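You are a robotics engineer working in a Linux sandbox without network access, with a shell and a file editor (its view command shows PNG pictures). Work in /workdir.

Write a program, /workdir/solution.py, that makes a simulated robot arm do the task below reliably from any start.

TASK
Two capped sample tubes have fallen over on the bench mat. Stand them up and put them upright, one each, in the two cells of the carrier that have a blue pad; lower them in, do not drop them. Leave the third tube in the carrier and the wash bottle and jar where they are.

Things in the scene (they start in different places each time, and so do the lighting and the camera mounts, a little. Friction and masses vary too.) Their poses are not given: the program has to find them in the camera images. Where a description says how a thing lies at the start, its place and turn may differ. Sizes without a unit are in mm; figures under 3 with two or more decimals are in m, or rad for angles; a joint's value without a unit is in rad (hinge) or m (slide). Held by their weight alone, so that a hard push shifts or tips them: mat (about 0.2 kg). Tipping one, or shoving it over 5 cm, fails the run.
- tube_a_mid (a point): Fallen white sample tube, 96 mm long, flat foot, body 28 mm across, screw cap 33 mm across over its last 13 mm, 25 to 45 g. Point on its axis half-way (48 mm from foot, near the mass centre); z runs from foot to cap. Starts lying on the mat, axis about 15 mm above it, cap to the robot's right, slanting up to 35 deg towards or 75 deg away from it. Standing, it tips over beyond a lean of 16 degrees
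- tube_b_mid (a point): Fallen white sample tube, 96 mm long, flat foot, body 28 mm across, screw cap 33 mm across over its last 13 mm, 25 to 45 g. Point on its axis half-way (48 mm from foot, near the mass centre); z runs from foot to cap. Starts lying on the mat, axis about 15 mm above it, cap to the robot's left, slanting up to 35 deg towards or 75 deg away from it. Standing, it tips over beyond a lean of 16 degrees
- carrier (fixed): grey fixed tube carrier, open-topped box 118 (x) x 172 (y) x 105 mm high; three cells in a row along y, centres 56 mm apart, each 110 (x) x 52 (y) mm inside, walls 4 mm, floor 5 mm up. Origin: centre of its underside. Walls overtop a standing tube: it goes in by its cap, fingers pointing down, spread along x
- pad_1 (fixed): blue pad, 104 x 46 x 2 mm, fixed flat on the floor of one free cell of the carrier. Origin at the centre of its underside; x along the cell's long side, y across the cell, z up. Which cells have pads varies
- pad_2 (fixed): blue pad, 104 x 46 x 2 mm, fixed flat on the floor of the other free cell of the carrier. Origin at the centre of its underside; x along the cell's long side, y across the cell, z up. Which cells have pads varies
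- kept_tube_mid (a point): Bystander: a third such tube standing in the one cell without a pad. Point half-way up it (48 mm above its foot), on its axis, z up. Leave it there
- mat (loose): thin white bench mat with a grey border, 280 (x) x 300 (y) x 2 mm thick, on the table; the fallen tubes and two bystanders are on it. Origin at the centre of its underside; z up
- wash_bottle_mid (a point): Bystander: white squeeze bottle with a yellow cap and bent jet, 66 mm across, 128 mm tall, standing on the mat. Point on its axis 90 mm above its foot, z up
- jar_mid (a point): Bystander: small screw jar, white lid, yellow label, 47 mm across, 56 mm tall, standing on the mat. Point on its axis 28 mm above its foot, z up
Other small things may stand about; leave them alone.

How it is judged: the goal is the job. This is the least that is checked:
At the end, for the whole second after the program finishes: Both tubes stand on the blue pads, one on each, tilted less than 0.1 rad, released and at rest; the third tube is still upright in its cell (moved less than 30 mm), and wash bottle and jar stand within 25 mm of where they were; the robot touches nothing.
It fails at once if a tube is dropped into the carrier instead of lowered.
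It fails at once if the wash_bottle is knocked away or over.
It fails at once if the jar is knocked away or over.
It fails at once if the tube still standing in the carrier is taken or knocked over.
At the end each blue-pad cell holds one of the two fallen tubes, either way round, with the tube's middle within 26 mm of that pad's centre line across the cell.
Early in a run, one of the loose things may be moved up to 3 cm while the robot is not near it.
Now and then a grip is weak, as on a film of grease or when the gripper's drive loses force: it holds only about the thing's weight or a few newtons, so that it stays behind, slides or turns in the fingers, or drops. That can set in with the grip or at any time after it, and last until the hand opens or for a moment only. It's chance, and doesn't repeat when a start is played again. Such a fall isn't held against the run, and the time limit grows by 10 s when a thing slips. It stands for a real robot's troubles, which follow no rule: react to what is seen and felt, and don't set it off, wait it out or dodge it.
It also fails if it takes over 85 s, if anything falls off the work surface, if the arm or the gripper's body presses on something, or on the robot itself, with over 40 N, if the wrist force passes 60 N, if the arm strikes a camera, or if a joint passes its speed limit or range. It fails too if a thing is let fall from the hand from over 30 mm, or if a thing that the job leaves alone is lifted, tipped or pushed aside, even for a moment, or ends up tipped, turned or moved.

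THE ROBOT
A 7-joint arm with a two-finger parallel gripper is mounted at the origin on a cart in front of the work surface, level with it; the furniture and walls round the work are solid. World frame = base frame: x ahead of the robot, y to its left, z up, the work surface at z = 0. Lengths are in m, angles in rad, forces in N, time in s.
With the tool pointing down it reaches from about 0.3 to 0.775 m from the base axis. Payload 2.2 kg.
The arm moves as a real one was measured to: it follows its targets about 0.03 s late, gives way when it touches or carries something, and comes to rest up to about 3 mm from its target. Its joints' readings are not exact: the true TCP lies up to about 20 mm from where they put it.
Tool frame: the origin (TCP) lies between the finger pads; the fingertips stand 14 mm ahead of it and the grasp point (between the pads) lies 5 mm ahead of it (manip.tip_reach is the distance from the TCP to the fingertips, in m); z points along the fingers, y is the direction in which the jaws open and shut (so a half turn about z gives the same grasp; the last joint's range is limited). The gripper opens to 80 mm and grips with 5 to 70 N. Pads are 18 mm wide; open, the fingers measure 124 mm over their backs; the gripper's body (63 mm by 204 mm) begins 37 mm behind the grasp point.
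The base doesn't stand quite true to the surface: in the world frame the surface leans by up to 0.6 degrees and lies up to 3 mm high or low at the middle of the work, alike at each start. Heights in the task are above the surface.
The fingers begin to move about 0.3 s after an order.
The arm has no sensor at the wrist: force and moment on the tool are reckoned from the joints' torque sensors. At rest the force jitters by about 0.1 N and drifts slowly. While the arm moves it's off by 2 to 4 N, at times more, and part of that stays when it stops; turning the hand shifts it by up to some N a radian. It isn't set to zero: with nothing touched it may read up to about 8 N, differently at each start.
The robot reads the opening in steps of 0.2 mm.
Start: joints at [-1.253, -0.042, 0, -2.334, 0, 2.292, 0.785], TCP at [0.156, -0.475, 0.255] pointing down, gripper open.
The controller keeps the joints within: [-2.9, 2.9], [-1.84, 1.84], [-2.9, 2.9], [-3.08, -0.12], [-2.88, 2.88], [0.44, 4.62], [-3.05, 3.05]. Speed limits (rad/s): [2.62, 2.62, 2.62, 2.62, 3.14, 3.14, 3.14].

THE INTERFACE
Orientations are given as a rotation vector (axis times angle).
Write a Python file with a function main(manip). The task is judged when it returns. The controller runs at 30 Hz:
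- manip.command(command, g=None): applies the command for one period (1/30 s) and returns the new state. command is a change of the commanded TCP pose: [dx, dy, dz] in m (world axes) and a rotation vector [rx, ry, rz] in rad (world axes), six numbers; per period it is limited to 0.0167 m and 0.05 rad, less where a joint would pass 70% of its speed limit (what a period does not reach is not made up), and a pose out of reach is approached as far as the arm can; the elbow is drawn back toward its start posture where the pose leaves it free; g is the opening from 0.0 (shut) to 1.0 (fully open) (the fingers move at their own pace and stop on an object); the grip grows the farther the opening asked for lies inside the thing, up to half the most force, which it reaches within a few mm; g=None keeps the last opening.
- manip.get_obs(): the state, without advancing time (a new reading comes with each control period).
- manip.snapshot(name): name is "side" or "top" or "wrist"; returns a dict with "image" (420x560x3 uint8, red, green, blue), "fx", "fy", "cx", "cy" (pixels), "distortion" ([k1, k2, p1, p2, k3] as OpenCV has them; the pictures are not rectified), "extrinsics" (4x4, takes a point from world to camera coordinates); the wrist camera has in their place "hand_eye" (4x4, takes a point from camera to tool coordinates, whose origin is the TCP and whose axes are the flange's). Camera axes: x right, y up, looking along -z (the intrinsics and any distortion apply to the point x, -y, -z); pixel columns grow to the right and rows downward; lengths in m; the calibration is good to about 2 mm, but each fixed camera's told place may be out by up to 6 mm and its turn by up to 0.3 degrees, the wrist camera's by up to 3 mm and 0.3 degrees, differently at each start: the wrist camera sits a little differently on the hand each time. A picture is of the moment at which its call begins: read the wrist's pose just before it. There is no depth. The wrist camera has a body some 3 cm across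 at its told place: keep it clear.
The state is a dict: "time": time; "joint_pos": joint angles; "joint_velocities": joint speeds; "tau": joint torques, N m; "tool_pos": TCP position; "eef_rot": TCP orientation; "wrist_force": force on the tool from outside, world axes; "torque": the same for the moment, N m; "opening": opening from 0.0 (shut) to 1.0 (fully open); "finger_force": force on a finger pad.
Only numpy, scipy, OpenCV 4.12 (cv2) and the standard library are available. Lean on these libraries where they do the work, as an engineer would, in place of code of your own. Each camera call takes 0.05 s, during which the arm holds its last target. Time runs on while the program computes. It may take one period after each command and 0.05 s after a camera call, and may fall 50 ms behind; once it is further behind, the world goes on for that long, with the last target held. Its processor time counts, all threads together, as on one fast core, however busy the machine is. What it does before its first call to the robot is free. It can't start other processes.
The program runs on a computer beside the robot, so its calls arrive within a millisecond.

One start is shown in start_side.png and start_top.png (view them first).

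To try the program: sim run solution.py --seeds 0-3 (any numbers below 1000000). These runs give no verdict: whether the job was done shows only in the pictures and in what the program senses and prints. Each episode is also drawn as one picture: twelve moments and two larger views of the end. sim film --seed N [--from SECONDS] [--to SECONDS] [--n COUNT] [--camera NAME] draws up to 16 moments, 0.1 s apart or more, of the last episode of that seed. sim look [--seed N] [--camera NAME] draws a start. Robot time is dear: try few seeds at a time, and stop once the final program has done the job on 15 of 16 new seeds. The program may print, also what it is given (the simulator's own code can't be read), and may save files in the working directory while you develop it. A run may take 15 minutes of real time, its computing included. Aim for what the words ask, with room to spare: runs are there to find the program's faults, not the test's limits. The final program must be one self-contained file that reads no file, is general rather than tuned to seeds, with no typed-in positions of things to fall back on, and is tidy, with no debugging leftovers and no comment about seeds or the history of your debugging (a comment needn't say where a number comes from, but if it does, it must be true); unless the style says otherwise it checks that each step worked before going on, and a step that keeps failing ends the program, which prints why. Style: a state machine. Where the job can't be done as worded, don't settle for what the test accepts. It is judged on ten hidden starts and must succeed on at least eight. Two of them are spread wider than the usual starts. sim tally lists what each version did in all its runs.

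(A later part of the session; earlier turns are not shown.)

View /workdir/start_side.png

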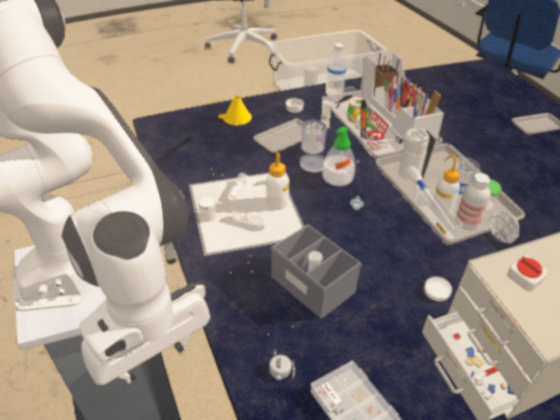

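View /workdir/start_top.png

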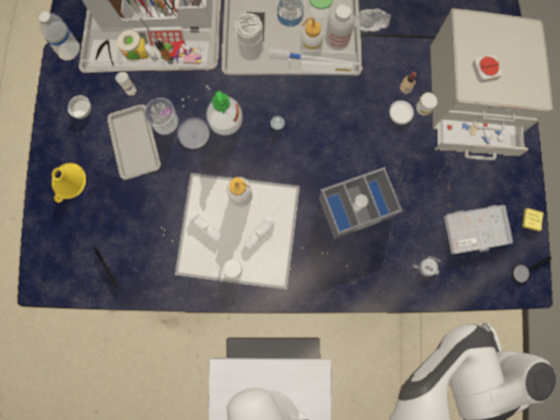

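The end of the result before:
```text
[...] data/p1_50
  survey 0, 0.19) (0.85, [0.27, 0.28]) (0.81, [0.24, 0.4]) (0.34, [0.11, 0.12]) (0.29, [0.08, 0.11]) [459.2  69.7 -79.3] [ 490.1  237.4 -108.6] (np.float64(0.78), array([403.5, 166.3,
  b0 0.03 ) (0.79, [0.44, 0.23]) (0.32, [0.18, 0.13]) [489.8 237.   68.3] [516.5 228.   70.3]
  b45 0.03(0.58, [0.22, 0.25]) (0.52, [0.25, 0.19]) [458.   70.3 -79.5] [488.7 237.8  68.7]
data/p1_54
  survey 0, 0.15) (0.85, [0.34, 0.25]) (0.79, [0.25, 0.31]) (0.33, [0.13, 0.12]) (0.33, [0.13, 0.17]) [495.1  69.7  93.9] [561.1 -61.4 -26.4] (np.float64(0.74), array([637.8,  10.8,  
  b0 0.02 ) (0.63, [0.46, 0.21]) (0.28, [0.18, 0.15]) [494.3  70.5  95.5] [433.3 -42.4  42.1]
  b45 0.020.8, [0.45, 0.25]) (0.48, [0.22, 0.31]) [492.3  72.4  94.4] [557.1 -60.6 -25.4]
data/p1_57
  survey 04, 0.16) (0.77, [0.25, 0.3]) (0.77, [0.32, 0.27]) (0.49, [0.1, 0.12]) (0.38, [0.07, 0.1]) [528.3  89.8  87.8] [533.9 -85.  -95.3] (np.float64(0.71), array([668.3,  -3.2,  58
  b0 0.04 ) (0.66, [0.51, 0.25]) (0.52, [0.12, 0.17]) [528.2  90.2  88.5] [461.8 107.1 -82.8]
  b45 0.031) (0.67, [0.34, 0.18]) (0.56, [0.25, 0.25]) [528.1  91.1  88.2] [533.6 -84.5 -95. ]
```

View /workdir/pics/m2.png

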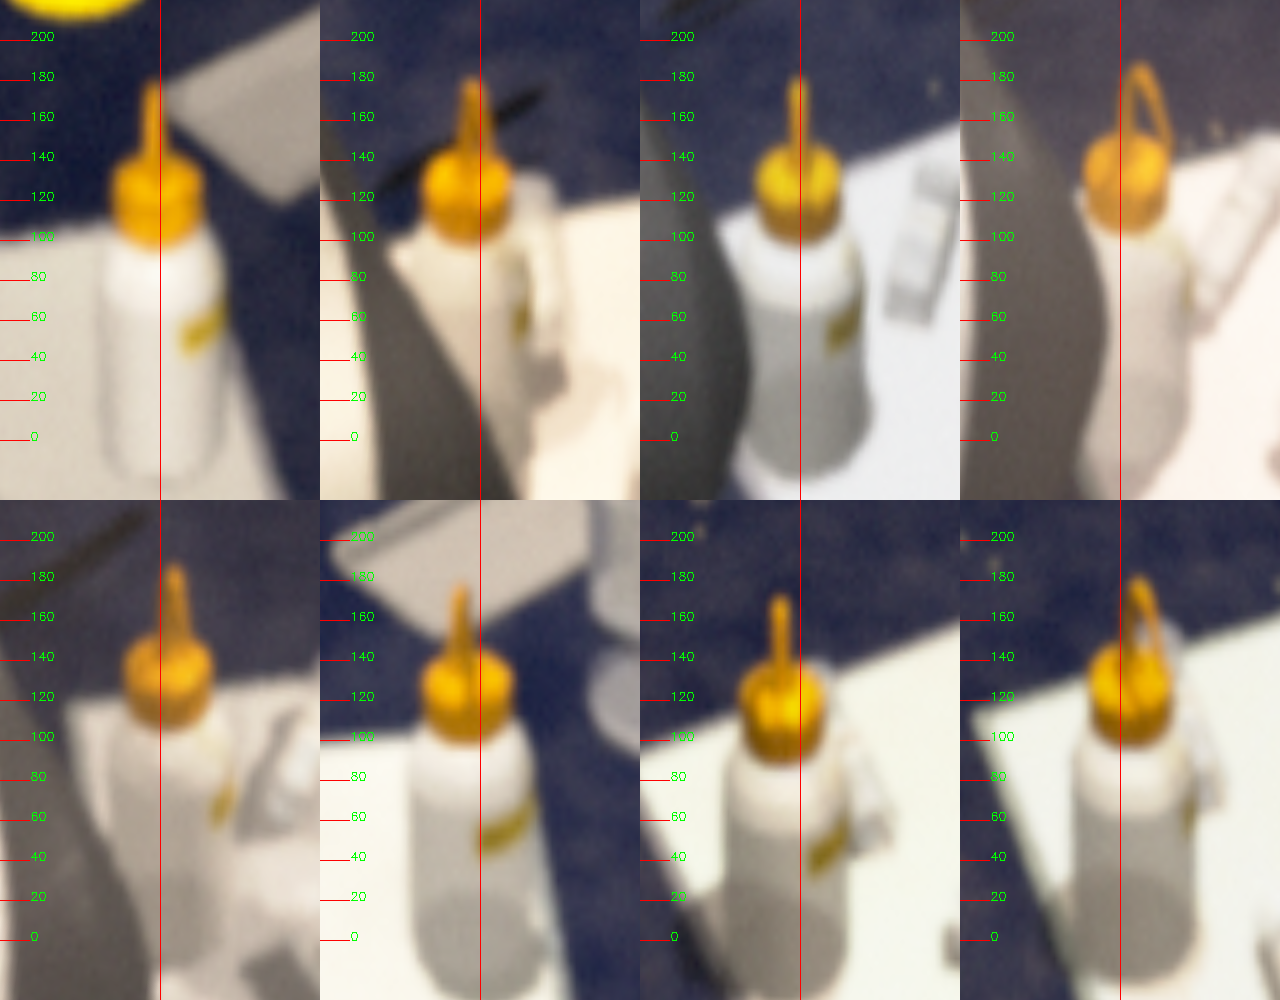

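```bash
cd /workdir; python3 - <<'E'
import re
s=open('src/b_vision.py').read()
s=re.sub(r" *DBG.*\n","",s)
a=s.index("def fit_lying_tube");b=s.index("def find_lying_tubes")
s=s[:a]+'''def fit_lying_tube(view, mid, yaw):
    """The lying tube that fits best near a guess that may be 2 cm out lengthwise, 1 cm across."""
    def axes(yaws):
        return unit(heading(yaws) + LYING_SLOPE * UP)

    def score(field, rows):
        return tube_score(view, field, rows[:, :3], axes(rows[:, 3]))

    steps = lattice(np.linspace(-0.02, 0.02, 17), np.linspace(-0.01, 0.01, 9), (-0.1, 0, 0.1))
    rows = np.c_[mid + steps[:, :2] @ heading(yaw + np.array([0, np.pi / 2])), yaw + steps[:, 2]]
    row, quality = climb(view, score, rows, (0.0025, 0.0025, 0, 0.08))
    return Tube(row[:3], axes(row[3]), quality)


def fit_standing_tube(view, mids):
    """The standing tube that fits best, searched from the given places of its middle."""
    def score(field, rows):
        sides = tube_score(view, field, rows, np.tile(UP, (len(rows), 1)))
        return 0.7 * sides + 0.3 * circle_score(view, field, rows + TUBE_HALF * UP, 0.0152)

    round_tops = circle_score(view, view.edge_field(1.5), mids + TUBE_HALF * UP, 0.0152)
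    mid, quality = climb(view, score, mids[np.argsort(-round_tops)[:300]], (0.002, 0.002, 0))
    return Tube(mid, UP, quality)


def fit_held_tube(view, guess, turns, slides):
    """The tube in the fingers (tool frame), which may have turned or slid from the guess."""
    def tubes(rows):
        pitch, along, aside, y = rows.T
        axes = np.c_[-np.sin(pitch), 0 * y, -np.cos(pitch)]
        mids = np.c_[aside * np.cos(pitch), y, GRASP_AHEAD - aside * np.sin(pitch)]
        return mids + along[:, None] * axes, axes

    def score(field, rows):
        return tube_score(view, field, *tubes(rows))

    offset = guess.mid - GRASP_AHEAD * UP
    rows = lattice(guess.upright_pitch + turns, offset @ guess.axis + slides,
                   offset @ np.cross(guess.axis, (0, 1, 0)) + np.array([-0.003, 0, 0.003]), [0])
    row, quality = climb(view, score, rows, (0.06, 0.003, 0.003, 0.002), (3, 2, 1.5, 1.0))
    mids, axes = tubes(row[None])
    return Tube(mids[0], axes[0], quality)


'''+s[b:]
s=s.replace("place, q = best_place","place, _ = best_place")
s=s.replace('''    @property
    def top(self):
        return self.mid + TUBE_HALF * self.axis
''','''    @property
    def upright_pitch(self):
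        """For a tube given in the tool frame: the hand's pitch at which it stands upright."""
        return np.arctan2(-self.axis[0], -self.axis[2])

    def seen_from(self, frame):
        return Tube((self.mid - frame[:3, 3]) @ frame[:3, :3], self.axis @ frame[:3, :3])
''')
s=s.replace('''def level_grid(''','''def lattice(*values):
    """Rows with every combination of the given values."""
    return np.stack(np.meshgrid(*values, indexing="ij"), -1).reshape(-1, len(values))


def level_grid(''')
s=s.replace('''np.stack(np.meshgrid(ticks, ticks, [0], indexing="ij"), -1)[:, :, 0]''','''lattice(ticks, ticks, [0]).reshape(len(ticks), -1, 3)''')
s=s.replace("np.stack(np.meshgrid(ticks, ticks, ticks), -1).reshape(-1, 3)","lattice(ticks, ticks, ticks)")
s=s.replace("    return centre, quality\n","    return centre if quality > 0.45 else None\n")
s=s.replace('''returns its View."""''','''returns its View and
        whether any of them was recognised."""''').replace('''        view.landmarks = [landmark for landmark in landmarks
                          if self.update(view, joints, shot["hand_eye"], landmark)]
        return view
''','''        return view, any([self.update(view, joints, shot["hand_eye"], mark) for mark in landmarks])
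''')
open('src/b_vision.py','w').write(s)
E
cat > src/c_plan.py <<'E'
# ---------------------------------------------------------------- obstacles

def bench_and_clutter(view):
    """Masks of a fixed camera's picture: the bench's extent, and the things on it."""
    red, _, blue = cv2.split(cv2.blur(view.image, (3, 3)))
    dark_blue = (blue > 1.15 * red + 3.0).astype(np.uint8)
    _, labels, stats, _ = cv2.connectedComponentsWithStats(cv2.erode(dark_blue, np.ones((3, 3))))
    cloth = labels == 1 + stats[1:, cv2.CC_STAT_AREA].argmax()
    hull = cv2.convexHull(cv2.findNonZero(cloth.astype(np.uint8)))
    bench = cv2.fillConvexPoly(np.zeros_like(red), hull, 1)
    things = (red > np.median(red[cloth]) + 50) | (blue < 0.6 * cv2.medianBlur(blue, 15))
    things = cv2.morphologyEx(things.astype(np.uint8), cv2.MORPH_OPEN, np.ones((2, 2)))
    return bench, things * cv2.erode(bench, np.ones((19, 19)))


def box_corners(place, half, height):
    return apply(flat_frame(place), lattice((-half[0], half[0]), (-half[1], half[1]), (0, height)))


class Obstacles:
    """What the robot must not touch, as a stack of horizontal distance maps."""
    STEP, LAYER, HEADROOM = 0.004, 0.01, 0.008
    XS, YS = np.arange(0.1, 1.0, STEP), np.arange(-0.7, 0.7, STEP)
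    LEVELS = np.arange(0, 0.3, LAYER)

    def __init__(self, top, side, mat, carrier):
        self.grid = lattice(self.XS, self.YS, [0]).reshape(len(self.XS), -1, 3)
        bench, clutter = bench_and_clutter(top)
        known = [box_corners(mat, MAT_HALF + 0.018, MAT_TOP),
                 box_corners(carrier, CARRIER_HALF + 0.015, CARRIER_TOP)]
        bottle = find_bottle(top, mat)
        if bottle is not None:
            known.append(box_corners(bottle * [1, 1, 0], (0.055, 0.055), JET_TOP))
        for corners in known:
            cv2.fillConvexPoly(clutter, cv2.convexHull(top.project(corners).astype(np.int32)), 0)
        _, labels, stats, _ = cv2.connectedComponentsWithStats(clutter)
        clutter[stats[labels, cv2.CC_STAT_AREA] < 20] = 0  # crumbs

        # Unknown things fill the space that neither fixed camera sees through.
        side_bench, side_clutter = bench_and_clutter(side)
        hidden = cv2.dilate(side_clutter, np.ones((5, 5))) | (1 - side_bench)
        self.clutter = np.zeros((len(self.LEVELS),) + self.grid.shape[:2], bool)
        self.clutter[0] = top.sample(clutter, self.grid)
        for k, level in enumerate(self.LEVELS[:-2]):
            points = self.grid + level * UP
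            filled = top.sample(clutter, points) & side.sample(hidden, points)
            self.clutter[k + 1] = self.clutter[k] & filled
        self.to_bench_edge = self.distances(top.sample(bench, self.grid) == 0)
        self.to_clutter = self.distances(self.clutter[0])
        self.jar = self.bottle = self.jet = self.maps = None

    def distances(self, filled):
        return self.STEP * cv2.distanceTransform((~filled).astype(np.uint8), cv2.DIST_L2, 5)

    def index(self, points):
        """Layer, row and column of points."""
        cells = ((points[..., 2] / self.LAYER), (points[..., 0] - self.XS[0]) / self.STEP + 0.5,
                 (points[..., 1] - self.YS[0]) / self.STEP + 0.5)
        return tuple(c.astype(int).clip(0, n - 1) for c, n in zip(cells, self.clutter.shape))

    def locate_bystanders(self, view, mat):
        """Places the bottle, its jet and the jar by a picture of the whole mat."""
        bottle = find_bottle(view, mat)
        jar = None if bottle is None else find_jar(view, mat, bottle)
        if jar is None:
            return False
        around = level_grid((0, 0, 0), JET_REACH, self.STEP).reshape(-1, 3)
        around = around[np.linalg.norm(around, axis=1) < JET_REACH] + bottle * [1, 1, 0]
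        points = around + np.arange(BOTTLE_TOP, JET_TOP, 0.005)[:, None, None] * UP
        possible = (view.sample(yellow_colour(view), points) > 0) | ~view.sees(points)
        self.bottle, self.jar, self.jet = bottle, jar, points[possible]
        return True

    def rebuild(self, carrier, tubes):
        """Makes the maps anew, with the given tubes among the obstacles."""
        def disc(centre, radius):
            return np.linalg.norm(self.grid[..., :2] - centre[:2], axis=-1) < radius + self.STEP / 2

        prisms = [(inside(self.grid, carrier, CARRIER_HALF + self.STEP / 2), CARRIER_TOP)]
        for tube in tubes:
            half = (CAP_RADIUS if tube.axis[2] > 0.5 else TUBE_HALF, CAP_RADIUS)
            place = np.r_[tube.mid[:2], tube.yaw]
            prisms.append((inside(self.grid, place, half), 2 * tube.mid[2]))
        filled = self.clutter.copy()
        if self.jar is not None:
            prisms += [(disc(self.jar, JAR_RADIUS), JAR_TOP),
                       (disc(self.bottle, BOTTLE_RADIUS), BOTTLE_TOP)]
            for lift in (-self.HEADROOM, 0, self.HEADROOM):
                filled[self.index(self.jet + lift * UP)] = True
        for footprint, height in prisms:
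            filled[self.LEVELS < height + self.HEADROOM] |= footprint
        self.maps = np.array([self.distances(layer).clip(max=0.3) for layer in filled])

    def clearance(self, points):
        return self.maps[self.index(points)]


# ---------------------------------------------------------------- planning

SPEED, TURN_SPEED, JOINT_SHARE = 0.42, 1.3, 0.55
PICK_OPENING, CAP_OPENING, RELEASE_OPENING = 0.056, 0.064, 0.048
LEAST_GAP, GOOD_GAP = 0.008, 0.035
SAFE_JOINTS = np.array([[-2.7, -1.6, -2.7, -2.95, -2.65, 1.15, -2.88],
                        [2.7, 1.6, 2.7, -0.6, 2.65, 4.3, 2.88]])
ARM_SPHERES = [(5, (0, 0, 0), 0.055), (4, (0, 0.07, 0), 0.06), (4, (0, 0.07, -0.1), 0.05),
               (4, (0, 0, -0.22), 0.065)]  # link index, centre, radius


def hand_points(camera, opening):
    """Points on the surface of the fingers, hand, camera and wrist, in the tool frame."""
    body = lattice(np.linspace(-1, 1, 4), np.linspace(-1, 1, 12), np.linspace(-1, 1, 4))
    body = body[(np.abs(body) == 1).any(1)] * (0.0315, 0.102, 0.033) - 0.065 * UP
    finger = np.array([(x, opening / 2 + y, z) for x in (-0.01, 0.01)
                       for y, z in ((0, 0.013), (0.011, 0.013), (0.017, -0.01), (0.022, -0.025))])
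    wrist = 0.048 * RING[::3] - np.linspace(0.12, 0.28, 5)[:, None, None] * UP
    handle = lattice((-0.022, 0.022), (0.07, 0.1), (-0.115, -0.145))
    lens = camera + 0.016 * lattice(*[(-1, 1)] * 3)
    return np.vstack([body, finger, finger * (1, -1, 1), wrist.reshape(-1, 3), handle, lens])


def held_points(tube):
    """Points around a tube that is given in the tool frame."""
    frame = np.array([np.cross(tube.axis, (0, 1, 0)), (0, 1, 0), tube.axis])
    rings = CAP_RADIUS * RING[::6] + np.linspace(-TUBE_HALF, TUBE_HALF, 4)[:, None, None] * UP
    return tube.mid + rings.reshape(-1, 3) @ frame


def hand_pose(position, yaw, pitch):
    """Hand pose(s), with the yaw wound to suit the range of the last joint."""
    position = np.asarray(position, float)
    middle = np.arctan2(position[..., 1], position[..., 0]) + np.pi / 4
    angles = np.broadcast_arrays(middle + wrap(yaw - middle), pitch)
    return np.concatenate([position, np.stack(angles, -1)], -1)


def hand_holding(point, position, yaw, pitch):
    """Hand pose(s) that put a point of the tool frame at the position(s)."""
    hand = hand_pose(position, yaw, pitch)
    return shifted(hand, position - apply(hand_frame(hand), point[None])[..., 0, :])


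@dataclass
class Paths:
    """A batch of predicted motions; arrays have the shape (sample, path, ...)."""
    hands: np.ndarray
    joints: np.ndarray
    times: np.ndarray
    reachable: np.ndarray


def predict(joints, waypoints):
    """How the arm would follow straight lines through waypoints, each (5,) or (paths, 5)."""
    waypoints = np.broadcast_arrays(*[np.atleast_2d(hand) for hand in waypoints])
    count = len(waypoints[0])
    hands, track, times = [waypoints[0]], [np.tile(joints, (count, 1))], [np.zeros(count)]
    reachable = np.ones(count, bool)
    for start, goal in zip(waypoints, waypoints[1:]):
        seconds = np.maximum(np.linalg.norm((goal - start)[:, :3], axis=1) / SPEED,
                             np.linalg.norm((goal - start)[:, 3:], axis=1) / TURN_SPEED)
        steps = int(seconds.max() / 0.07) + 2
        for hand in np.linspace(start, goal, steps + 1)[1:]:
            track.append(follow(track[-1], hand_frame(hand), seconds / steps))
            joint_time = (np.abs(track[-1] - track[-2]) / JOINT_SPEED).max(1) / JOINT_SHARE
            times.append(times[-1] + np.maximum(seconds / steps, joint_time))
            hands.append(hand)
        miss = difference(hand_frame(goal), link_frames(track[-1])[:, 7])
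        reachable &= np.linalg.norm(miss[:, :3], axis=1) < 0.008
    low, high = np.minimum(SAFE_JOINTS[0], joints - 0.05), np.maximum(SAFE_JOINTS[1], joints + 0.05)
    track = np.array(track)
    reachable &= ((track > low) & (track < high)).all((0, 2))
    return Paths(np.array(hands), track, np.array(times), reachable)


class Planner:
    """Chooses routes, grasps and places to set a tube down."""

    def __init__(self, obstacles, camera):
        self.obstacles, self.camera = obstacles, camera

    def shape(self, opening, held=None):
        points = hand_points(self.camera, opening)
        return points if held is None else np.vstack([points, held_points(held)])

    def hand_gap(self, hands, shape):
        return self.obstacles.clearance(apply(hand_frame(hands), shape)).min(-1)

    def gaps(self, paths, shape):
        """Clearance (sample, path) of hand and forearm from things, bench and the robot's base."""
        points = apply(hand_frame(paths.hands), shape)
        gap = np.minimum(self.obstacles.clearance(points),
                         np.hypot(points[..., 0], points[..., 1]) - 0.15).min(-1)
        frames = link_frames(paths.joints)
        for link, centre, radius in ARM_SPHERES:
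            bottom = apply(frames[..., link, :, :], np.array([centre]))[..., 0, :] - radius * UP
            gap = np.minimum.reduce([gap, bottom[..., 2], self.obstacles.clearance(bottom) - radius])
        return np.where(paths.reachable, gap, -1)

    def route(self, joints, lead, goals, shape):
        """Waypoints from the lead-in waypoints, over the obstacles, to the best goal; or None."""
        heights = np.array([0, 0.13, 0.17, 0.21, 0.25, 0.29, 0.33])
        goals = np.atleast_2d(goals)
        goals, heights = np.repeat(goals, len(heights), 0), np.tile(heights, len(goals))[:, None]
        starts = np.broadcast_to(lead[-1], goals.shape)
        legs = [raised_to(starts, heights), raised_to(goals, heights), goals]
        paths = predict(predict(joints, lead).joints[-1, 0], [starts] + legs)
        gaps = self.gaps(paths, shape)
        # Corners get rounded, so the top of a route must be free somewhat lower down as well.
        sunk = paths.hands.copy()
        floor = np.minimum(sunk[..., 2], np.maximum(starts[:, 2], goals[:, 2]))
        sunk[..., 2] = np.maximum(sunk[..., 2] - 0.02, floor)
        gap = np.minimum(gaps, self.hand_gap(sunk, shape)).min(0)
        allowed = gap >= np.clip(gaps[0] - 0.005, 0.002, LEAST_GAP)
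        cost = paths.times[-1] + 100 * np.maximum(GOOD_GAP - gap, 0)
        if not allowed.any():
            return None
        return lead[1:] + [leg[np.where(allowed, cost, np.inf).argmin()] for leg in legs]

    def upright_room(self, held):
        """How far the hand is above the bench when the held tube stands on it."""
        return ((self.shape(PICK_OPENING) - held.mid) @ held.axis).min() + TUBE_HALF

    def grasp(self, joints, start, tube):
        """(cost, hand pose) of the best grip on a lying tube, or None.

        Leaning over the cap keeps the wrist off the bench once the tube is upright. Grips with
        which it cannot be stood up at all serve to take it out of a tight place.
        """
        options = [(lean, 0.013) for lean in (32, 26, 19, 12, 5)] + [(12, 0), (20, 0.003)]
        options += list(product((0, -15, -30), (-0.025, -0.012, 0.012)))
        hands, costs = [], []
        for (lean, along), side in product(options, (1, -1)):
            hand = hand_pose(tube.mid + along * tube.axis + GRIP_ABOVE_AXIS * UP,
                             tube.yaw + (side < 0) * np.pi, side * np.radians(lean))
            held = tube.seen_from(hand_frame(hand))
            if held_points(held)[:, 2].min() > -0.029:  # clear of the palm
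                hands.append(hand)
                costs.append(0.03 * (32 - lean) + 10 * (self.upright_room(held) < BENCH_GAP))
        hands = np.array(hands)
        ready = backed_off(hands, APPROACH)
        paths = predict(joints, [start, raised_to(start, 0.3), raised_to(ready, 0.3), ready, hands])
        gap = self.gaps(paths, self.shape(PICK_OPENING)).min(0)
        costs = costs + paths.times[-1] + 0.5 * (np.maximum(GOOD_GAP - gap, 0) / 0.006) ** 2
        costs[gap < LEAST_GAP] = np.inf
        return (costs.min(), hands[costs.argmin()]) if np.isfinite(costs.min()) else None

    def set_down(self, joints, start, held, mat, carrier, upright):
        """Hand pose that rests the held tube, upright or lying, in a roomy place; or None."""
        spots = self.obstacles.grid[::7, ::7].reshape(-1, 3)
        on_mat, reach = inside(spots, mat, MAT_HALF - 0.05), np.linalg.norm(spots, axis=1)
        room = np.minimum(self.obstacles.clearance(spots),
                          self.obstacles.to_bench_edge[self.obstacles.index(spots)[1:]])
        level = on_mat | ~inside(spots, mat, MAT_HALF + (0.035 if upright else 0.06))
        costs = (0.7 * on_mat + 25 * np.maximum(0.13 - room, 0)
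                 + np.linalg.norm(spots[:, :2] - carrier[:2], axis=1) / SPEED)
        usable = np.flatnonzero(level & (room > 0.07) & (reach > 0.37) & (reach < 0.68))
        pitch = held.upright_pitch
        if not upright:
            pitch -= np.sign(pitch) * (np.pi / 2 - LYING_SLOPE)
        spots = spots + (MAT_TOP * on_mat + (TUBE_HALF if upright else LYING_HEIGHT))[:, None] * UP
        yaws = np.radians(np.arange(0, 360, 20))
        which = np.repeat(usable, len(yaws))
        hands = hand_holding(held.mid, spots[which], np.tile(yaws, len(usable)), pitch)

        shape = self.shape(CAP_OPENING)
        gap = np.minimum.reduce([
            self.hand_gap(hand_pose(spots[usable] + 0.04 * UP, carrier[2], 0), shape).repeat(len(yaws)),
            self.hand_gap(hands, shape[::2]), self.hand_gap(backed_off(hands, RETREAT), shape[1::2])])
        turning = np.abs(hands[:, 3] - start[3]) + np.abs(hands[:, 3] - carrier[2])
        costs = (costs[which] + 0.6 * turning / TURN_SPEED + 100 * np.maximum(GOOD_GAP - gap, 0)
                 + 0.5 * np.linalg.norm(hands[:, :2] - start[:2], axis=1) / SPEED)
        order = np.argsort(costs)
        order = order[gap[order] > 2 * LEAST_GAP]
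        for batch in (order[:60:2], order[60:300:6], order[300::15]):
            if len(batch) == 0:
                break
            goals, away = hands[batch], backed_off(hands[batch], RETREAT)
            paths = predict(joints, [raised_to(start, 0.3), raised_to(goals, 0.3), goals, away])
            gap = self.gaps(paths, shape).min(0)
            total = costs[batch] + paths.times[-1] + 100 * np.maximum(GOOD_GAP - gap, 0)
            if (gap > BENCH_GAP).any():
                return goals[np.where(gap > BENCH_GAP, total, np.inf).argmin()]
        return None


E
cat > src/d_job.py <<'E'
# ---------------------------------------------------------------- the arm

class Abort(Exception):
    """The job cannot go on."""


class Dropped(Exception):
    """The tube has left the fingers."""


class Blocked(Exception):
    """The hand has met something where it expected free space."""


class Arm:
    """Moves the hand in the bench frame while watching the grip and the force."""

    def __init__(self, manip, calibration):
        self.manip, self.calibration = manip, calibration
        self.obs = manip.get_obs()
        self.target = link_frames(self.joints)[7]  # the controller's, in the robot's own reckoning
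        tool = self.tool
        self.hand = hand_pose(tool[:3, 3] + GRASP_AHEAD * tool[:3, 2],
                              np.arctan2(tool[1, 0], tool[0, 0]), 0)
        self.jaws, self.holding = MAX_OPENING, False

    @property
    def joints(self):
        return np.asarray(self.obs["joint_pos"])

    @property
    def true_joints(self):
        return follow(self.joints, hand_frame(self.hand), 0)

    @property
    def tool(self):
        return self.calibration.tool(self.joints)

    @property
    def opening(self):
        return self.obs["opening"] * MAX_OPENING

    @property
    def force(self):
        return np.asarray(self.obs["wrist_force"])

    def target_for(self, hand):
        return link_frames(self.joints)[7] @ np.linalg.inv(self.tool) @ hand_frame(hand)

    def step(self, change=np.zeros(6)):
        self.obs = self.manip.command(change, self.jaws / MAX_OPENING)
        self.target[:3, 3] += change[:3]
        self.target[:3, :3] = Rotation.from_rotvec(change[3:]).as_matrix() @ self.target[:3, :3]
        if self.holding and self.opening < 0.021:
            self.holding = False
            raise Dropped

    def wait(self, seconds):
        for _ in range(round(seconds / PERIOD)):
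            self.step()

    def move(self, waypoints, speed=SPEED, force_limit=25, settle=0.1):
        """Follows straight lines through the waypoints, with rounded corners."""
        path = predict(self.true_joints, [self.hand, *waypoints])
        times = path.times[:, 0] * SPEED / speed
        ticks = np.arange(-5, times[-1] / PERIOD + 6) * PERIOD
        hands = np.array([np.interp(ticks, times, column) for column in path.hands[:, 0].T]).T
        window = np.hanning(13)[1:-1]
        hands = convolve1d(hands, window / window.sum(), axis=0, mode="nearest")
        recalibrated = difference(self.target_for(self.hand), self.target)
        start_force = self.force
        for hand, fading in zip(hands, np.linspace(1, -1, len(hands)).clip(0)):
            self.hand = hand
            self.step(difference(self.target_for(hand), self.target) - fading * recalibrated)
            if np.linalg.norm(self.force - start_force) > force_limit:
                raise Blocked
        self.wait(settle)
        reached = link_frames(self.joints)[7]
        if settle and np.linalg.norm(difference(self.target, reached) / np.repeat([0.006, 0.03], 3)) > 1:
            self.target = reached  # the controller has dropped part of the motion
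            return False
        return True

    def touch_down(self, hand, speed):
        """Lowers the held tube until it is felt to rest, near the given pose. Says if it does."""
        self.move([shifted(hand, 0.009 * UP)], speed, force_limit=10, settle=0)
        forces, creep = [], -0.018 * PERIOD * UP
        while self.hand[2] > hand[2] - 0.014:
            self.hand = shifted(self.hand, creep)
            self.step(np.r_[creep, 0, 0, 0])
            forces.append(self.force[2])
            if len(forces) > 5 and min(forces[-2:]) > np.median(forces[-16:-3]) + 3.5:
                return True
        return False

    def grip(self, width):
        """Shuts the fingers and says whether they hold something about that wide, firmly."""
        self.jaws = 0.012
        self.wait(0.4)
        openings = [self.opening]
        while len(openings) < 45 and (len(openings) < 4 or np.ptp(openings[-4:]) > 0.0003):
            self.step()
            openings.append(self.opening)
        self.holding = abs(self.opening - width) < 0.0035 and self.obs["finger_force"] > FIRM_GRIP
        return self.holding

    def release(self, opening):
        self.jaws, self.holding = opening, False
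        for _ in range(45):
            self.step()
            if self.opening > opening - 0.004:
                return
        raise Abort("the fingers do not open")

    def look(self, *landmarks):
        """A wrist View in the bench frame, and whether one of the landmarks confirms its pose."""
        self.obs = self.manip.get_obs()
        return self.calibration.register(self.manip.snapshot("wrist"), self.joints, landmarks)

    def look_in_hand(self):
        """A wrist View in the tool frame."""
        shot = self.manip.snapshot("wrist")
        return View(shot, self.calibration.mount(shot["hand_eye"]))


# ---------------------------------------------------------------- the state machine

class State(Enum):
    READ_CARRIER = auto()
    SEARCH = auto()
    INSPECT = auto()
    APPROACH = auto()
    PICK_UP = auto()
    TURN_OVER = auto()
    SET_DOWN = auto()
    GRIP_CAP = auto()
    CARRY = auto()
    INSERT = auto()
    CHECK_CELLS = auto()
    RECOVER = auto()
    DONE = auto()


class Job:
    """One method per state; each checks its own result and returns the next state."""
    MAX_SETBACKS = 4

    def __init__(self, manip):
        top, side = View(manip.snapshot("top")), View(manip.snapshot("side"))
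        self.hand_eye = manip.snapshot("wrist")["hand_eye"]
        mat, carrier = find_mat(top), find_carrier(top)
        if mat is None or carrier is None:
            raise Abort("the top camera does not show both the mat and the carrier")
        self.scene = Calibration(mat, carrier)
        self.obstacles = Obstacles(top, side, mat, carrier)
        self.obstacles.rebuild(carrier, [])
        self.planner = Planner(self.obstacles, self.hand_eye[:3, 3])
        self.arm = Arm(manip, self.scene)
        self.state, self.setbacks = State.READ_CARRIER, Counter()
        self.empty_cells = []  # padded cells that still need a tube; the first is served next
        self.lost_at = []      # where tubes have got away
        self.tube = None       # the tube being worked on, as last seen on the bench
        self.others = []       # other loose tubes
        self.held = None       # the tube in the fingers, in the tool frame
        self.goal = None       # hand pose at which the next grip or release takes place
        self.upright = True    # whether the held tube is to be set down standing or lying
        self.exit = []         # waypoints that take the open fingers clear of a tube

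    def run(self):
        while self.state is not State.DONE:
            print(f"{self.arm.obs['time']:5.1f} s  {self.state.name}")
            try:
                self.state = getattr(self, self.state.name.lower())()
            except Dropped:
                self.state = self.setback("the tube slipped out of the fingers", State.RECOVER)
            except Blocked:
                self.state = self.setback("the hand met an obstacle", State.RECOVER)

    def setback(self, reason, next_state):
        print(f"         {reason}")
        self.setbacks[self.state] += 1
        if self.setbacks[self.state] >= self.MAX_SETBACKS:
            raise Abort(f"{self.state.name} keeps failing: {reason}")
        return next_state

    # Steps that several states share

    def travel(self, goals):
        """Goes round the obstacles to the handiest of the goals. Says whether there was a way."""
        arm = self.arm
        shape = self.planner.shape(max(arm.jaws, arm.opening), self.held if arm.holding else None)
        route = self.planner.route(arm.true_joints, [arm.hand, *self.exit], goals, shape)
        if route is None:
            return False
        self.exit = []
        return arm.move(route) or arm.move(route[-1:])

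    def must_travel(self, goals):
        if not self.travel(goals):
            raise Abort(f"{self.state.name} has no free way to where it must go")

    def viewpoints(self, point, distances, yaws, pitch=-0.3):
        """Hand poses from which the wrist camera has a point just above its picture's middle."""
        return np.array([hand_holding(apply(self.hand_eye, np.array([[0, 0.07, -1]]) * distance)[0],
                                      point, yaw, pitch)
                         for distance, yaw in product(distances, yaws)])

    def over_cell(self, height):
        """Hand pose that holds the tube upright in the next cell with its foot at that height."""
        mid = cell_centre(self.scene.carrier, self.empty_cells[0], height + TUBE_HALF)
        return hand_holding(self.held.mid, mid, self.scene.carrier[2], self.held.upright_pitch)

    def grip_has_moved(self):
        """Compares the tube in the fingers with what is believed of it, and updates the belief."""
        view = self.arm.look_in_hand()
        seen = fit_held_tube(view, self.held, np.linspace(-0.1, 0.1, 5), np.linspace(-0.008, 0.008, 9))
        if seen.quality < CLEAR_FIT:
            wider = fit_held_tube(view, self.held, np.linspace(-1.5, 1.5, 31),
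                                  np.linspace(-0.036, 0.024, 21))
            seen = wider if wider.quality > seen.quality + 0.04 else seen
        if seen.axis @ self.held.axis > np.cos(0.08) and np.linalg.norm(seen.mid - self.held.mid) < 0.006:
            return False
        self.held = seen
        return True

    def loose_tubes(self, view, centre):
        """The tubes, lying or standing, in a picture from high above a point of the bench."""
        def is_free(points):
            return ((self.obstacles.clearance(points * [1, 1, 0]) > 0.008)
                    & (self.obstacles.to_bench_edge[self.obstacles.index(points)[1:]] > 0.01))

        self.obstacles.rebuild(self.scene.carrier, [])
        tubes = [tube for tube in find_lying_tubes(view, self.scene.mat, centre, 0.2, 4)
                 if tube.quality > FAINT_FIT and is_free(tube.mid)]
        if self.lost_at:
            mids = level_grid((*centre[:2], TUBE_HALF), 0.15, 0.003)
            standing = fit_standing_tube(view, mids[is_free(mids)])
            if standing.quality > CLEAR_FIT:
                tubes.insert(0, standing)
        return tubes[:len(self.empty_cells)]

    # States

    def read_carrier(self):
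        """Measures the carrier from above and notes which cells have pads."""
        carrier = self.scene.carrier
        distance = 0.27 + 0.03 * self.setbacks[self.state]
        self.must_travel(self.viewpoints(cell_centre(carrier, 0, CARRIER_TOP), [distance], [carrier[2]]))
        view, recognised = self.arm.look(Calibration.CARRIER)
        self.empty_cells = find_padded_cells(view, self.scene.carrier)
        if not recognised or len(self.empty_cells) != 2:
            return self.setback("no carrier with two blue pads in sight", State.READ_CARRIER)
        return State.SEARCH

    def search(self):
        """Looks for a tube: where one got away, on the mat, and then all over the bench."""
        mat = self.scene.mat * [1, 1, 0]
        for place in [*self.lost_at[-1:], mat, *0.53 * heading(np.array([-0.1, -0.65, 0.6]))]:
            bearing, reach = np.arctan2(place[1], place[0]), np.hypot(*place[:2])
            centre = np.clip(reach, 0.42, 0.66) * heading(bearing)
            self.arm.jaws = self.arm.jaws if self.exit else MAX_OPENING
            if not self.travel(self.viewpoints(centre, [0.42], [0 if place is mat else bearing])):
                continue
            view, _ = self.arm.look(Calibration.MAT)
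            if place is mat:
                self.obstacles.locate_bystanders(view, self.scene.mat)
            if self.obstacles.jar is None:
                return self.setback("the wash bottle and the jar are not both in sight", State.SEARCH)
            tubes = self.loose_tubes(view, centre)
            if tubes:
                self.tube, *self.others = tubes
                if place is not mat:
                    self.lost_at = self.lost_at[:-1] if len(tubes) == 1 else self.lost_at
                return State.GRIP_CAP if self.tube.axis[2] > 0.5 else State.INSPECT
        raise Abort("a tube is missing: it is neither in sight on the bench nor upright on a pad")

    def inspect(self):
        """Takes a close look at a lying tube, to be sure which end is its cap, and plans the grip."""
        self.obstacles.rebuild(self.scene.carrier, self.others)
        self.arm.jaws = MAX_OPENING
        for distance in (0.23, 0.27, 0.31):
            goals = self.viewpoints(self.tube.mid, [distance], self.arm.hand[3] + np.array([-0.6, 0, 0.6]))
            goals = goals[self.planner.hand_gap(goals, self.planner.shape(MAX_OPENING)) > GOOD_GAP]
            if len(goals) and self.travel(goals):
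                break
        view, _ = self.arm.look(Calibration.MAT)
        self.tube = find_lying_tubes(view, self.scene.mat, self.tube.mid, 0.045, 2)[0]
        if self.tube.quality < FAINT_FIT:
            return self.setback("no tube is seen here from close by", State.SEARCH)
        return State.APPROACH

    def approach(self):
        """Brings the open hand in line with a grip, and measures the tube once more from there."""
        plan = self.planner.grasp(self.arm.true_joints, self.arm.hand, self.tube)
        if plan is None:
            self.tube, *self.others = *self.others, self.tube
            return self.setback("there is no room to grip this tube", State.INSPECT)
        self.goal, self.arm.jaws = plan[1], PICK_OPENING
        self.held = self.tube.seen_from(hand_frame(self.goal))
        self.must_travel(backed_off(self.goal, APPROACH))
        view, _ = self.arm.look(Calibration.MAT)
        seen = fit_lying_tube(view, self.tube.mid, self.tube.yaw)
        turn = wrap(seen.yaw - self.tube.yaw)
        if seen.quality < FAINT_FIT or np.linalg.norm(seen.mid - self.tube.mid) > 0.007 or abs(turn) > 0.1:
            return self.setback("the tube is not where it was", State.INSPECT)
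        self.goal = hand_holding(self.held.mid, seen.mid, self.goal[3] + turn, self.goal[4])
        return State.PICK_UP

    def pick_up(self):
        """Grips the lying tube by its body."""
        self.arm.move([backed_off(self.goal, APPROACH / 2), self.goal], 0.13, force_limit=12, settle=0)
        self.exit = [shifted(backed_off(self.goal, APPROACH / 2), 0.005 * UP),
                     backed_off(self.goal, APPROACH)]
        if not self.arm.grip(2 * BODY_RADIUS):
            self.arm.release(PICK_OPENING)
            return self.setback("no firm grip on the tube's body", State.INSPECT)
        return State.TURN_OVER

    def turn_over(self):
        """Takes the tube to just above a roomy place: upright if the grip allows, else lying."""
        arm, scene = self.arm, self.scene
        can_stand = self.planner.upright_room(self.held) >= BENCH_GAP
        can_lie = abs(self.held.upright_pitch) > 0.9
        for self.upright in [True] * int(can_stand) + [False] * int(can_lie):
            self.goal = self.planner.set_down(arm.true_joints, arm.hand, self.held, scene.mat,
                                              scene.carrier, self.upright)
            if self.goal is not None and self.travel(shifted(self.goal, 0.04 * UP)):
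                if self.grip_has_moved():
                    return self.setback("the tube has moved in the fingers", State.TURN_OVER)
                return State.SET_DOWN
        raise Abort("there is no free place to set the tube down")

    def set_down(self):
        """Lowers the tube onto the bench and lets go once it rests there as planned."""
        resting = self.arm.touch_down(self.goal, 0.1)
        if self.grip_has_moved():
            axis = self.arm.tool[:3, :3] @ self.held.axis
            resting = resting and (axis[2] > np.cos(0.12) or not self.upright)
        if not resting:
            self.arm.move([shifted(self.goal, 0.04 * UP)], 0.15)
            return self.setback("the tube does not rest squarely on the bench", State.TURN_OVER)
        mid = apply(self.arm.tool, self.held.mid[None])[0]
        mid[2] = apply(hand_frame(self.goal), self.held.mid[None])[0, 2]
        self.tube = Tube(mid, UP if self.upright else self.arm.tool[:3, :3] @ self.held.axis)
        self.arm.release(PICK_OPENING)
        self.exit = [backed_off(self.goal, RETREAT)]
        return State.GRIP_CAP if self.upright else State.INSPECT

    def grip_cap(self):
        """Grips the standing tube by its cap, with the jaws in line with the carrier's cells."""
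        mid = np.r_[self.tube.mid[:2],
                    TUBE_HALF + MAT_TOP * inside(self.tube.mid, self.scene.mat, MAT_HALF)]
        self.goal = hand_pose(mid + CAP_GRIP * UP, self.scene.carrier[2], 0)
        self.arm.jaws = CAP_OPENING
        self.obstacles.rebuild(self.scene.carrier, [self.tube, *self.others])
        self.must_travel(shifted(self.goal, 0.055 * UP))
        self.obstacles.rebuild(self.scene.carrier, self.others)
        view, _ = self.arm.look()
        self.tube = fit_standing_tube(view, level_grid(mid, 0.02, 0.001).reshape(-1, 3))
        if self.tube.quality < FAINT_FIT:
            self.lost_at.append(mid)
            return self.setback("the tube is not standing", State.SEARCH)
        self.goal = shifted(self.goal, self.tube.mid - mid)
        self.arm.move([shifted(self.goal, 0.03 * UP), self.goal], 0.12, force_limit=10, settle=0)
        self.exit = [shifted(self.goal, 0.055 * UP)]
        if not self.arm.grip(2 * CAP_RADIUS):
            self.arm.release(CAP_OPENING)
            return self.setback("no firm grip on the cap", State.GRIP_CAP)
        self.held = self.tube.seen_from(self.arm.tool)
        self.held.mid[1] = 0
        return State.CARRY

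    def carry(self):
        """Takes the tube to just above its cell, and checks the grip and the carrier's place."""
        self.must_travel(self.over_cell(CARRIER_TOP + 0.025))
        _, recognised = self.arm.look(Calibration.CARRIER)
        if self.grip_has_moved() or self.arm.obs["finger_force"] < FIRM_GRIP:
            return self.setback("the grip on the cap is giving way", State.TURN_OVER)
        if not recognised:
            return self.setback("the carrier's rim is not recognised", State.CARRY)
        return State.INSERT

    def insert(self):
        """Lowers the tube onto the pad and lets go once it is felt to stand there."""
        self.goal = self.over_cell(PAD_TOP)
        self.arm.move([self.over_cell(CARRIER_TOP + 0.012)], 0.1, settle=0)
        if not self.arm.touch_down(self.goal, 0.13):
            self.exit = [self.over_cell(CARRIER_TOP + 0.025)]
            return self.setback("the tube was not felt to reach the pad", State.CARRY)
        self.arm.release(RELEASE_OPENING)
        self.exit = [shifted(self.goal, 0.06 * UP)]
        return State.CHECK_CELLS

    def check_cells(self):
        """Strikes off each cell in which a tube is seen standing."""
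        carrier = self.scene.carrier
        above = cell_centre(carrier, self.empty_cells[0], CARRIER_TOP)
        self.must_travel(self.viewpoints(above, [0.19], [carrier[2]], -0.1))
        view, _ = self.arm.look(Calibration.CARRIER)
        floor = lattice(np.linspace(-0.04, 0.04, 65), np.linspace(-0.011, 0.011, 19), [0])
        for cell in list(self.empty_cells):
            mids = apply(flat_frame(carrier), floor + (0, cell * CELL_PITCH, PAD_TOP + TUBE_HALF))
            if fit_standing_tube(view, mids).quality > FAINT_FIT:
                self.empty_cells.remove(cell)
                self.setbacks.clear()
                return State.SEARCH if self.empty_cells else State.DONE
        return self.setback("no new tube stands on a pad", State.SEARCH)

    def recover(self):
        """Draws back after a bump or a drop."""
        arm = self.arm
        place = arm.hand[:3] * [1, 1, 0]
        over_carrier = inside(place, self.scene.carrier, CARRIER_HALF + 0.02)
        if not arm.holding:
            arm.release(max(arm.jaws, RELEASE_OPENING))
        self.exit = []
        if arm.hand[2] < 0.25:
            arm.move([backed_off(arm.hand, 0.13 if over_carrier and arm.holding else 0.05)], 0.2,
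                     force_limit=45)
        if arm.holding:
            self.grip_has_moved()
            return State.TURN_OVER
        self.lost_at.append(place)
        return State.CHECK_CELLS if over_carrier else State.SEARCH


def main(manip):
    try:
        Job(manip).run()
        print("Done: both tubes stand on the blue pads.")
    except Abort as reason:
        print(f"Stopped: {reason}.")
E
python3 - <<'E'
s=open('/workdir/src/a_base.py').read()
s=s.replace("\n# Robot\n","JET_REACH, JET_TOP = 0.055, 0.180\n\n# Robot\n")
s=s.replace("UP = np.array([0.0, 0.0, 1.0])\n","""UP = np.array([0.0, 0.0, 1.0])

# How the job is done
SPEED, TURN_SPEED, JOINT_SHARE = 0.42, 1.3, 0.55  # m/s, rad/s, share of the joints' speed limits
PICK_OPENING, CAP_OPENING, RELEASE_OPENING = 0.056, 0.064, 0.048
LEAST_GAP, GOOD_GAP, BENCH_GAP = 0.008, 0.035, 0.014  # clearances
APPROACH, RETREAT = 0.075, 0.055  # straight runs along the fingers, to and from a tube
GRIP_ABOVE_AXIS = 0.003  # keeps the fingertips off the mat
CAP_GRIP = 0.041  # height of the grasp point above a standing tube's middle
FIRM_GRIP = 12  # N
FAINT_FIT, CLEAR_FIT = 0.2, 0.3  # qualities of a tube's fit to a picture
""")
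open('/workdir/src/a_base.py','w').write(s)
s=open('/workdir/src/c_plan.py').read()
s=s[:s.index("SPEED, TURN")]+s[s.index("SAFE_JOINTS ="):]
open('/workdir/src/c_plan.py','w').write(s)
E
cat > dev/hook.py <<'E'

import pickle, traceback
np.set_printoptions(precision=3,suppress=True,linewidth=170)
REC=dict(shots=[],obs=[],fits=[])
class Proxy:
    def __init__(s,m): s.m=m; s.t=0
    def get_obs(s): return s.m.get_obs()
    def command(s,c,g=None):
        o=s.m.command(c,g); REC['obs'].append((o,g,JOB[0].state.name,JOB[0].arm.hand.copy(),JOB[0].arm.target.copy())); return o
    def snapshot(s,n):
        o=s.m.get_obs(); x=s.m.snapshot(n); REC['shots'].append((n,o,x)); return x
JOB=[]
def _fit(name):
    f=globals()[name]
    def g(view,*a):
        r=f(view,*a); REC['fits'].append((name,len(REC['shots'])-1,view.axes,view.eye,r.mid,r.axis,r.quality))
        if name=='fit_held_tube': print('           held q %.2f dpitch %.1f'%(r.quality,np.degrees(r.upright_pitch-a[0].upright_pitch)),((r.mid-a[0].mid)*1e3).round(1),'F %.1f'%JOB[0].arm.obs['finger_force'],'w %.1f'%(JOB[0].arm.opening*1e3))
        elif name=='fit_standing_tube': print('           standing q %.2f'%r.quality,((r.mid-a[0].mean(0))*1e3).round(1))
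        elif JOB[0].state.name=='APPROACH': print('           lying q %.2f'%r.quality,((r.mid-a[0])*1e3).round(1),'goal',JOB[0].goal,'gap %.3f'%JOB[0].planner.hand_gap(JOB[0].goal,JOB[0].planner.shape(.056)))
        return r
    globals()[name]=g
for n in('fit_lying_tube','fit_standing_tube','fit_held_tube'): _fit(n)
_fl=find_lying_tubes
def find_lying_tubes(*a):
    k=len(REC['fits']); r=_fl(*a); print('           cands',np.array([f[-1] for f in REC['fits'][k:]]).round(2)); return r
_td=Arm.touch_down
def td(s,hand,speed):
    r=_td(s,hand,speed); print('           touch',r,'cmd dz %.1f'%((s.hand[2]-hand[2])*1e3),'true',((s.tool-hand_frame(hand))[:3,3]*1e3).round(1),hand,s.joints.round(2)); return r
Arm.touch_down=td
_run=Job.run
def run(s): JOB.append(s); _run(s)
Job.run=run
_main=main
def main(m):
    try: _main(Proxy(m))
    except Exception: traceback.print_exc(); print(traceback.format_exc())
    finally:
        import zlib
        name='data/r_%08x.pkl'%zlib.crc32(REC['shots'][0][2]['extrinsics'].tobytes())
        if JOB: REC['cal']=JOB[0].scene.state; REC['clutter']=JOB[0].obstacles.clutter.sum(0); REC['map']=(JOB[0].obstacles.maps==0).sum(0)
        pickle.dump(REC,open(name,'wb')); print(name)
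E
cat > dev/build.sh <<'E'
cd /workdir; cat src/a_base.py src/b_vision.py src/c_plan.py src/d_job.py > solution.py; cat solution.py dev/hook.py > dev/logged.py
E
cat > dev/show.py <<'E'
import sys,pickle
for f in('solution.py','dev/draw.py'): exec(open(f).read())
R=pickle.load(open(sys.argv[1],'rb'));ims=[]
lo,hi=(float(x) for x in sys.argv[2:4]) if len(sys.argv)>2 else (0,999)
for i,(n,o,s) in enumerate(R['shots']):
    if i in(1,2) or not lo<=o['time']<=hi: continue
    im=s['image'][...,::-1].copy();F=[f for f in R['fits'] if f[1]==i]
    for f in sorted(F,key=lambda f:-f[6])[:(2 if len(F)>4 else 1)]:
        v=View(s,np.eye(4));v.axes,v.eye=f[2:4];draw_tube(im,v,Tube(f[4],f[5]))
    cv2.putText(im,'%d t=%.1f'%(i,o['time']),(5,20),0,.7,(0,255,0),2);ims.append(im)
ims.append(cv2.resize(cv2.applyColorMap((R['map'][::-1,::-1]*8).astype(np.uint8),cv2.COLORMAP_JET),(560,420)))
montage([cv2.resize(i,(448,336),interpolation=cv2.INTER_AREA) for i in ims],4 if len(ims)<17 else 5,'pics/m.png')
E
sh dev/build.sh; sim run dev/logged.py --seeds 2
```

```text
seed 2: ran (58.53 s, 1.09 s of it while the program computed)
  peaks (forces smoothed over 0.04 s; joint_speed as a share of its limit): {'wrist_N': 26.31, 'joint_speed': 0.67}
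  printed:
      0.6 s  READ_CARRIER
      2.2 s  SEARCH
               cands [0.29 0.37 0.34 0.24 0.18 0.16 0.07 0.11]
      3.6 s  INSPECT
               cands [0.23 0.37 0.11 0.08]
      4.8 s  APPROACH
               lying q 0.40 [-0.6 -0.1  0. ] goal [ 0.555  0.012  0.021 -1.4    0.559] gap 0.040
      7.2 s  PICK_UP
      9.0 s  TURN_OVER
               held q 0.34 dpitch -1.8 [-1.8  1.1  0.6] F 35.0 w 26.5
     12.9 s  SET_DOWN
               touch True cmd dz -0.6 true [ 0.3 -0.3  1.5] [ 0.433 -0.196  0.061 -0.    -0.982] [ 1.37 -1.26 -2.16 -2.7  -0.11  3.95 -0.57]
               held q 0.36 dpitch 2.2 [0.4 1.1 3.1] F 35.0 w 26.5
     14.8 s  GRIP_CAP
               standing q 0.54 [ 0.7  0.3 -0. ]
     19.4 s  CARRY
             the tube slipped out of the fingers
     19.8 s  RECOVER
     21.3 s  SEARCH
               cands [0.23 0.21 0.16 0.17 0.19 0.15 0.16 0.15]
               standing q 0.70 [14.1 -6.1 -0. ]
     22.4 s  GRIP_CAP
               standing q 0.58 [ 0.6 -1.4 -0. ]
     25.5 s  CARRY
               held q 0.35 dpitch 0.2 [-0.2  0.5  1. ] F 35.0 w 30.7
     26.8 s  INSERT
             the hand met an obstacle
     28.3 s  RECOVER
             the hand met an obstacle
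     28.3 s  RECOVER
               held q 0.35 dpitch -4.2 [-2.2  0.6 -2.9] F 35.0 w 30.7
     29.5 s  TURN_OVER
               held q 0.39 dpitch 0.4 [0.2 0.5 0.5] F 35.0 w 30.7
     30.8 s  SET_DOWN
               touch True cmd dz -3.6 true [-0.2 -0.6 -0.4] [ 0.437 -0.196  0.088 -0.349  0.001] [-0.39  0.24 -0.02 -2.47  0.01  2.73  0.7 ]
               held q 0.40 dpitch -1.0 [ 1.2  0.9 -0.4] F 35.0 w 30.7
     32.8 s  GRIP_CAP
               standing q 0.58 [ 0.2 -0.4 -0. ]
     35.1 s  CARRY
               held q 0.37 dpitch 3.4 [2.1 0.7 0.9] F 35.0 w 30.7
     36.4 s  INSERT
             the hand met an obstacle
     38.0 s  RECOVER
               held q 0.34 dpitch -4.3 [-3.   0.4 -2.3] F 35.0 w 30.7
     39.1 s  TURN_OVER
               held q 0.41 dpitch 3.2 [1.8 0.7 1. ] F 35.0 w 30.7
     40.4 s  SET_DOWN
               touch True cmd dz -3.0 true [-0.3 -0.3 -0.2] [ 0.436 -0.196  0.089 -0.349 -0.002] [-0.43  0.24  0.01 -2.47  0.    2.74  0.7 ]
               held q 0.40 dpitch -1.0 [0.3 0.7 0.1] F 35.0 w 30.7
     42.4 s  GRIP_CAP
               standing q 0.56 [-0.7  0.9 -0. ]
     44.7 s  CARRY
               held q 0.37 dpitch 3.5 [2.4 0.8 1. ] F 35.0 w 30.7
     46.0 s  INSERT
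             the hand met an obstacle
     47.6 s  RECOVER
               held q 0.34 dpitch -0.2 [0.4 0.6 1.3] F 35.0 w 30.7
     48.7 s  TURN_OVER
               held q 0.40 dpitch 3.3 [1.9 0.7 1.4] F 35.0 w 30.7
     50.0 s  SET_DOWN
               touch True cmd dz -3.0 true [-0.3 -0.3 -0.2] [ 0.436 -0.196  0.089 -0.349 -0.002] [-0.43  0.24  0.01 -2.47  0.    2.74  0.7 ]
               held q 0.40 dpitch -0.9 [0.6 0.7 0.2] F 35.0 w 30.7
     52.0 s  GRIP_CAP
               standing q 0.56 [-0.1  0.3 -0. ]
     54.3 s  CARRY
               held q 0.36 dpitch 3.2 [2.4 0.8 0.4] F 35.0 w 30.7
     55.6 s  INSERT
             the hand met an obstacle
    Stopped: INSERT keeps failing: the hand met an obstacle.
    data/r_a88d248e.pkl
seed 2 drawn, picture: /workdir/pics/film_10_2.png
1 run
```

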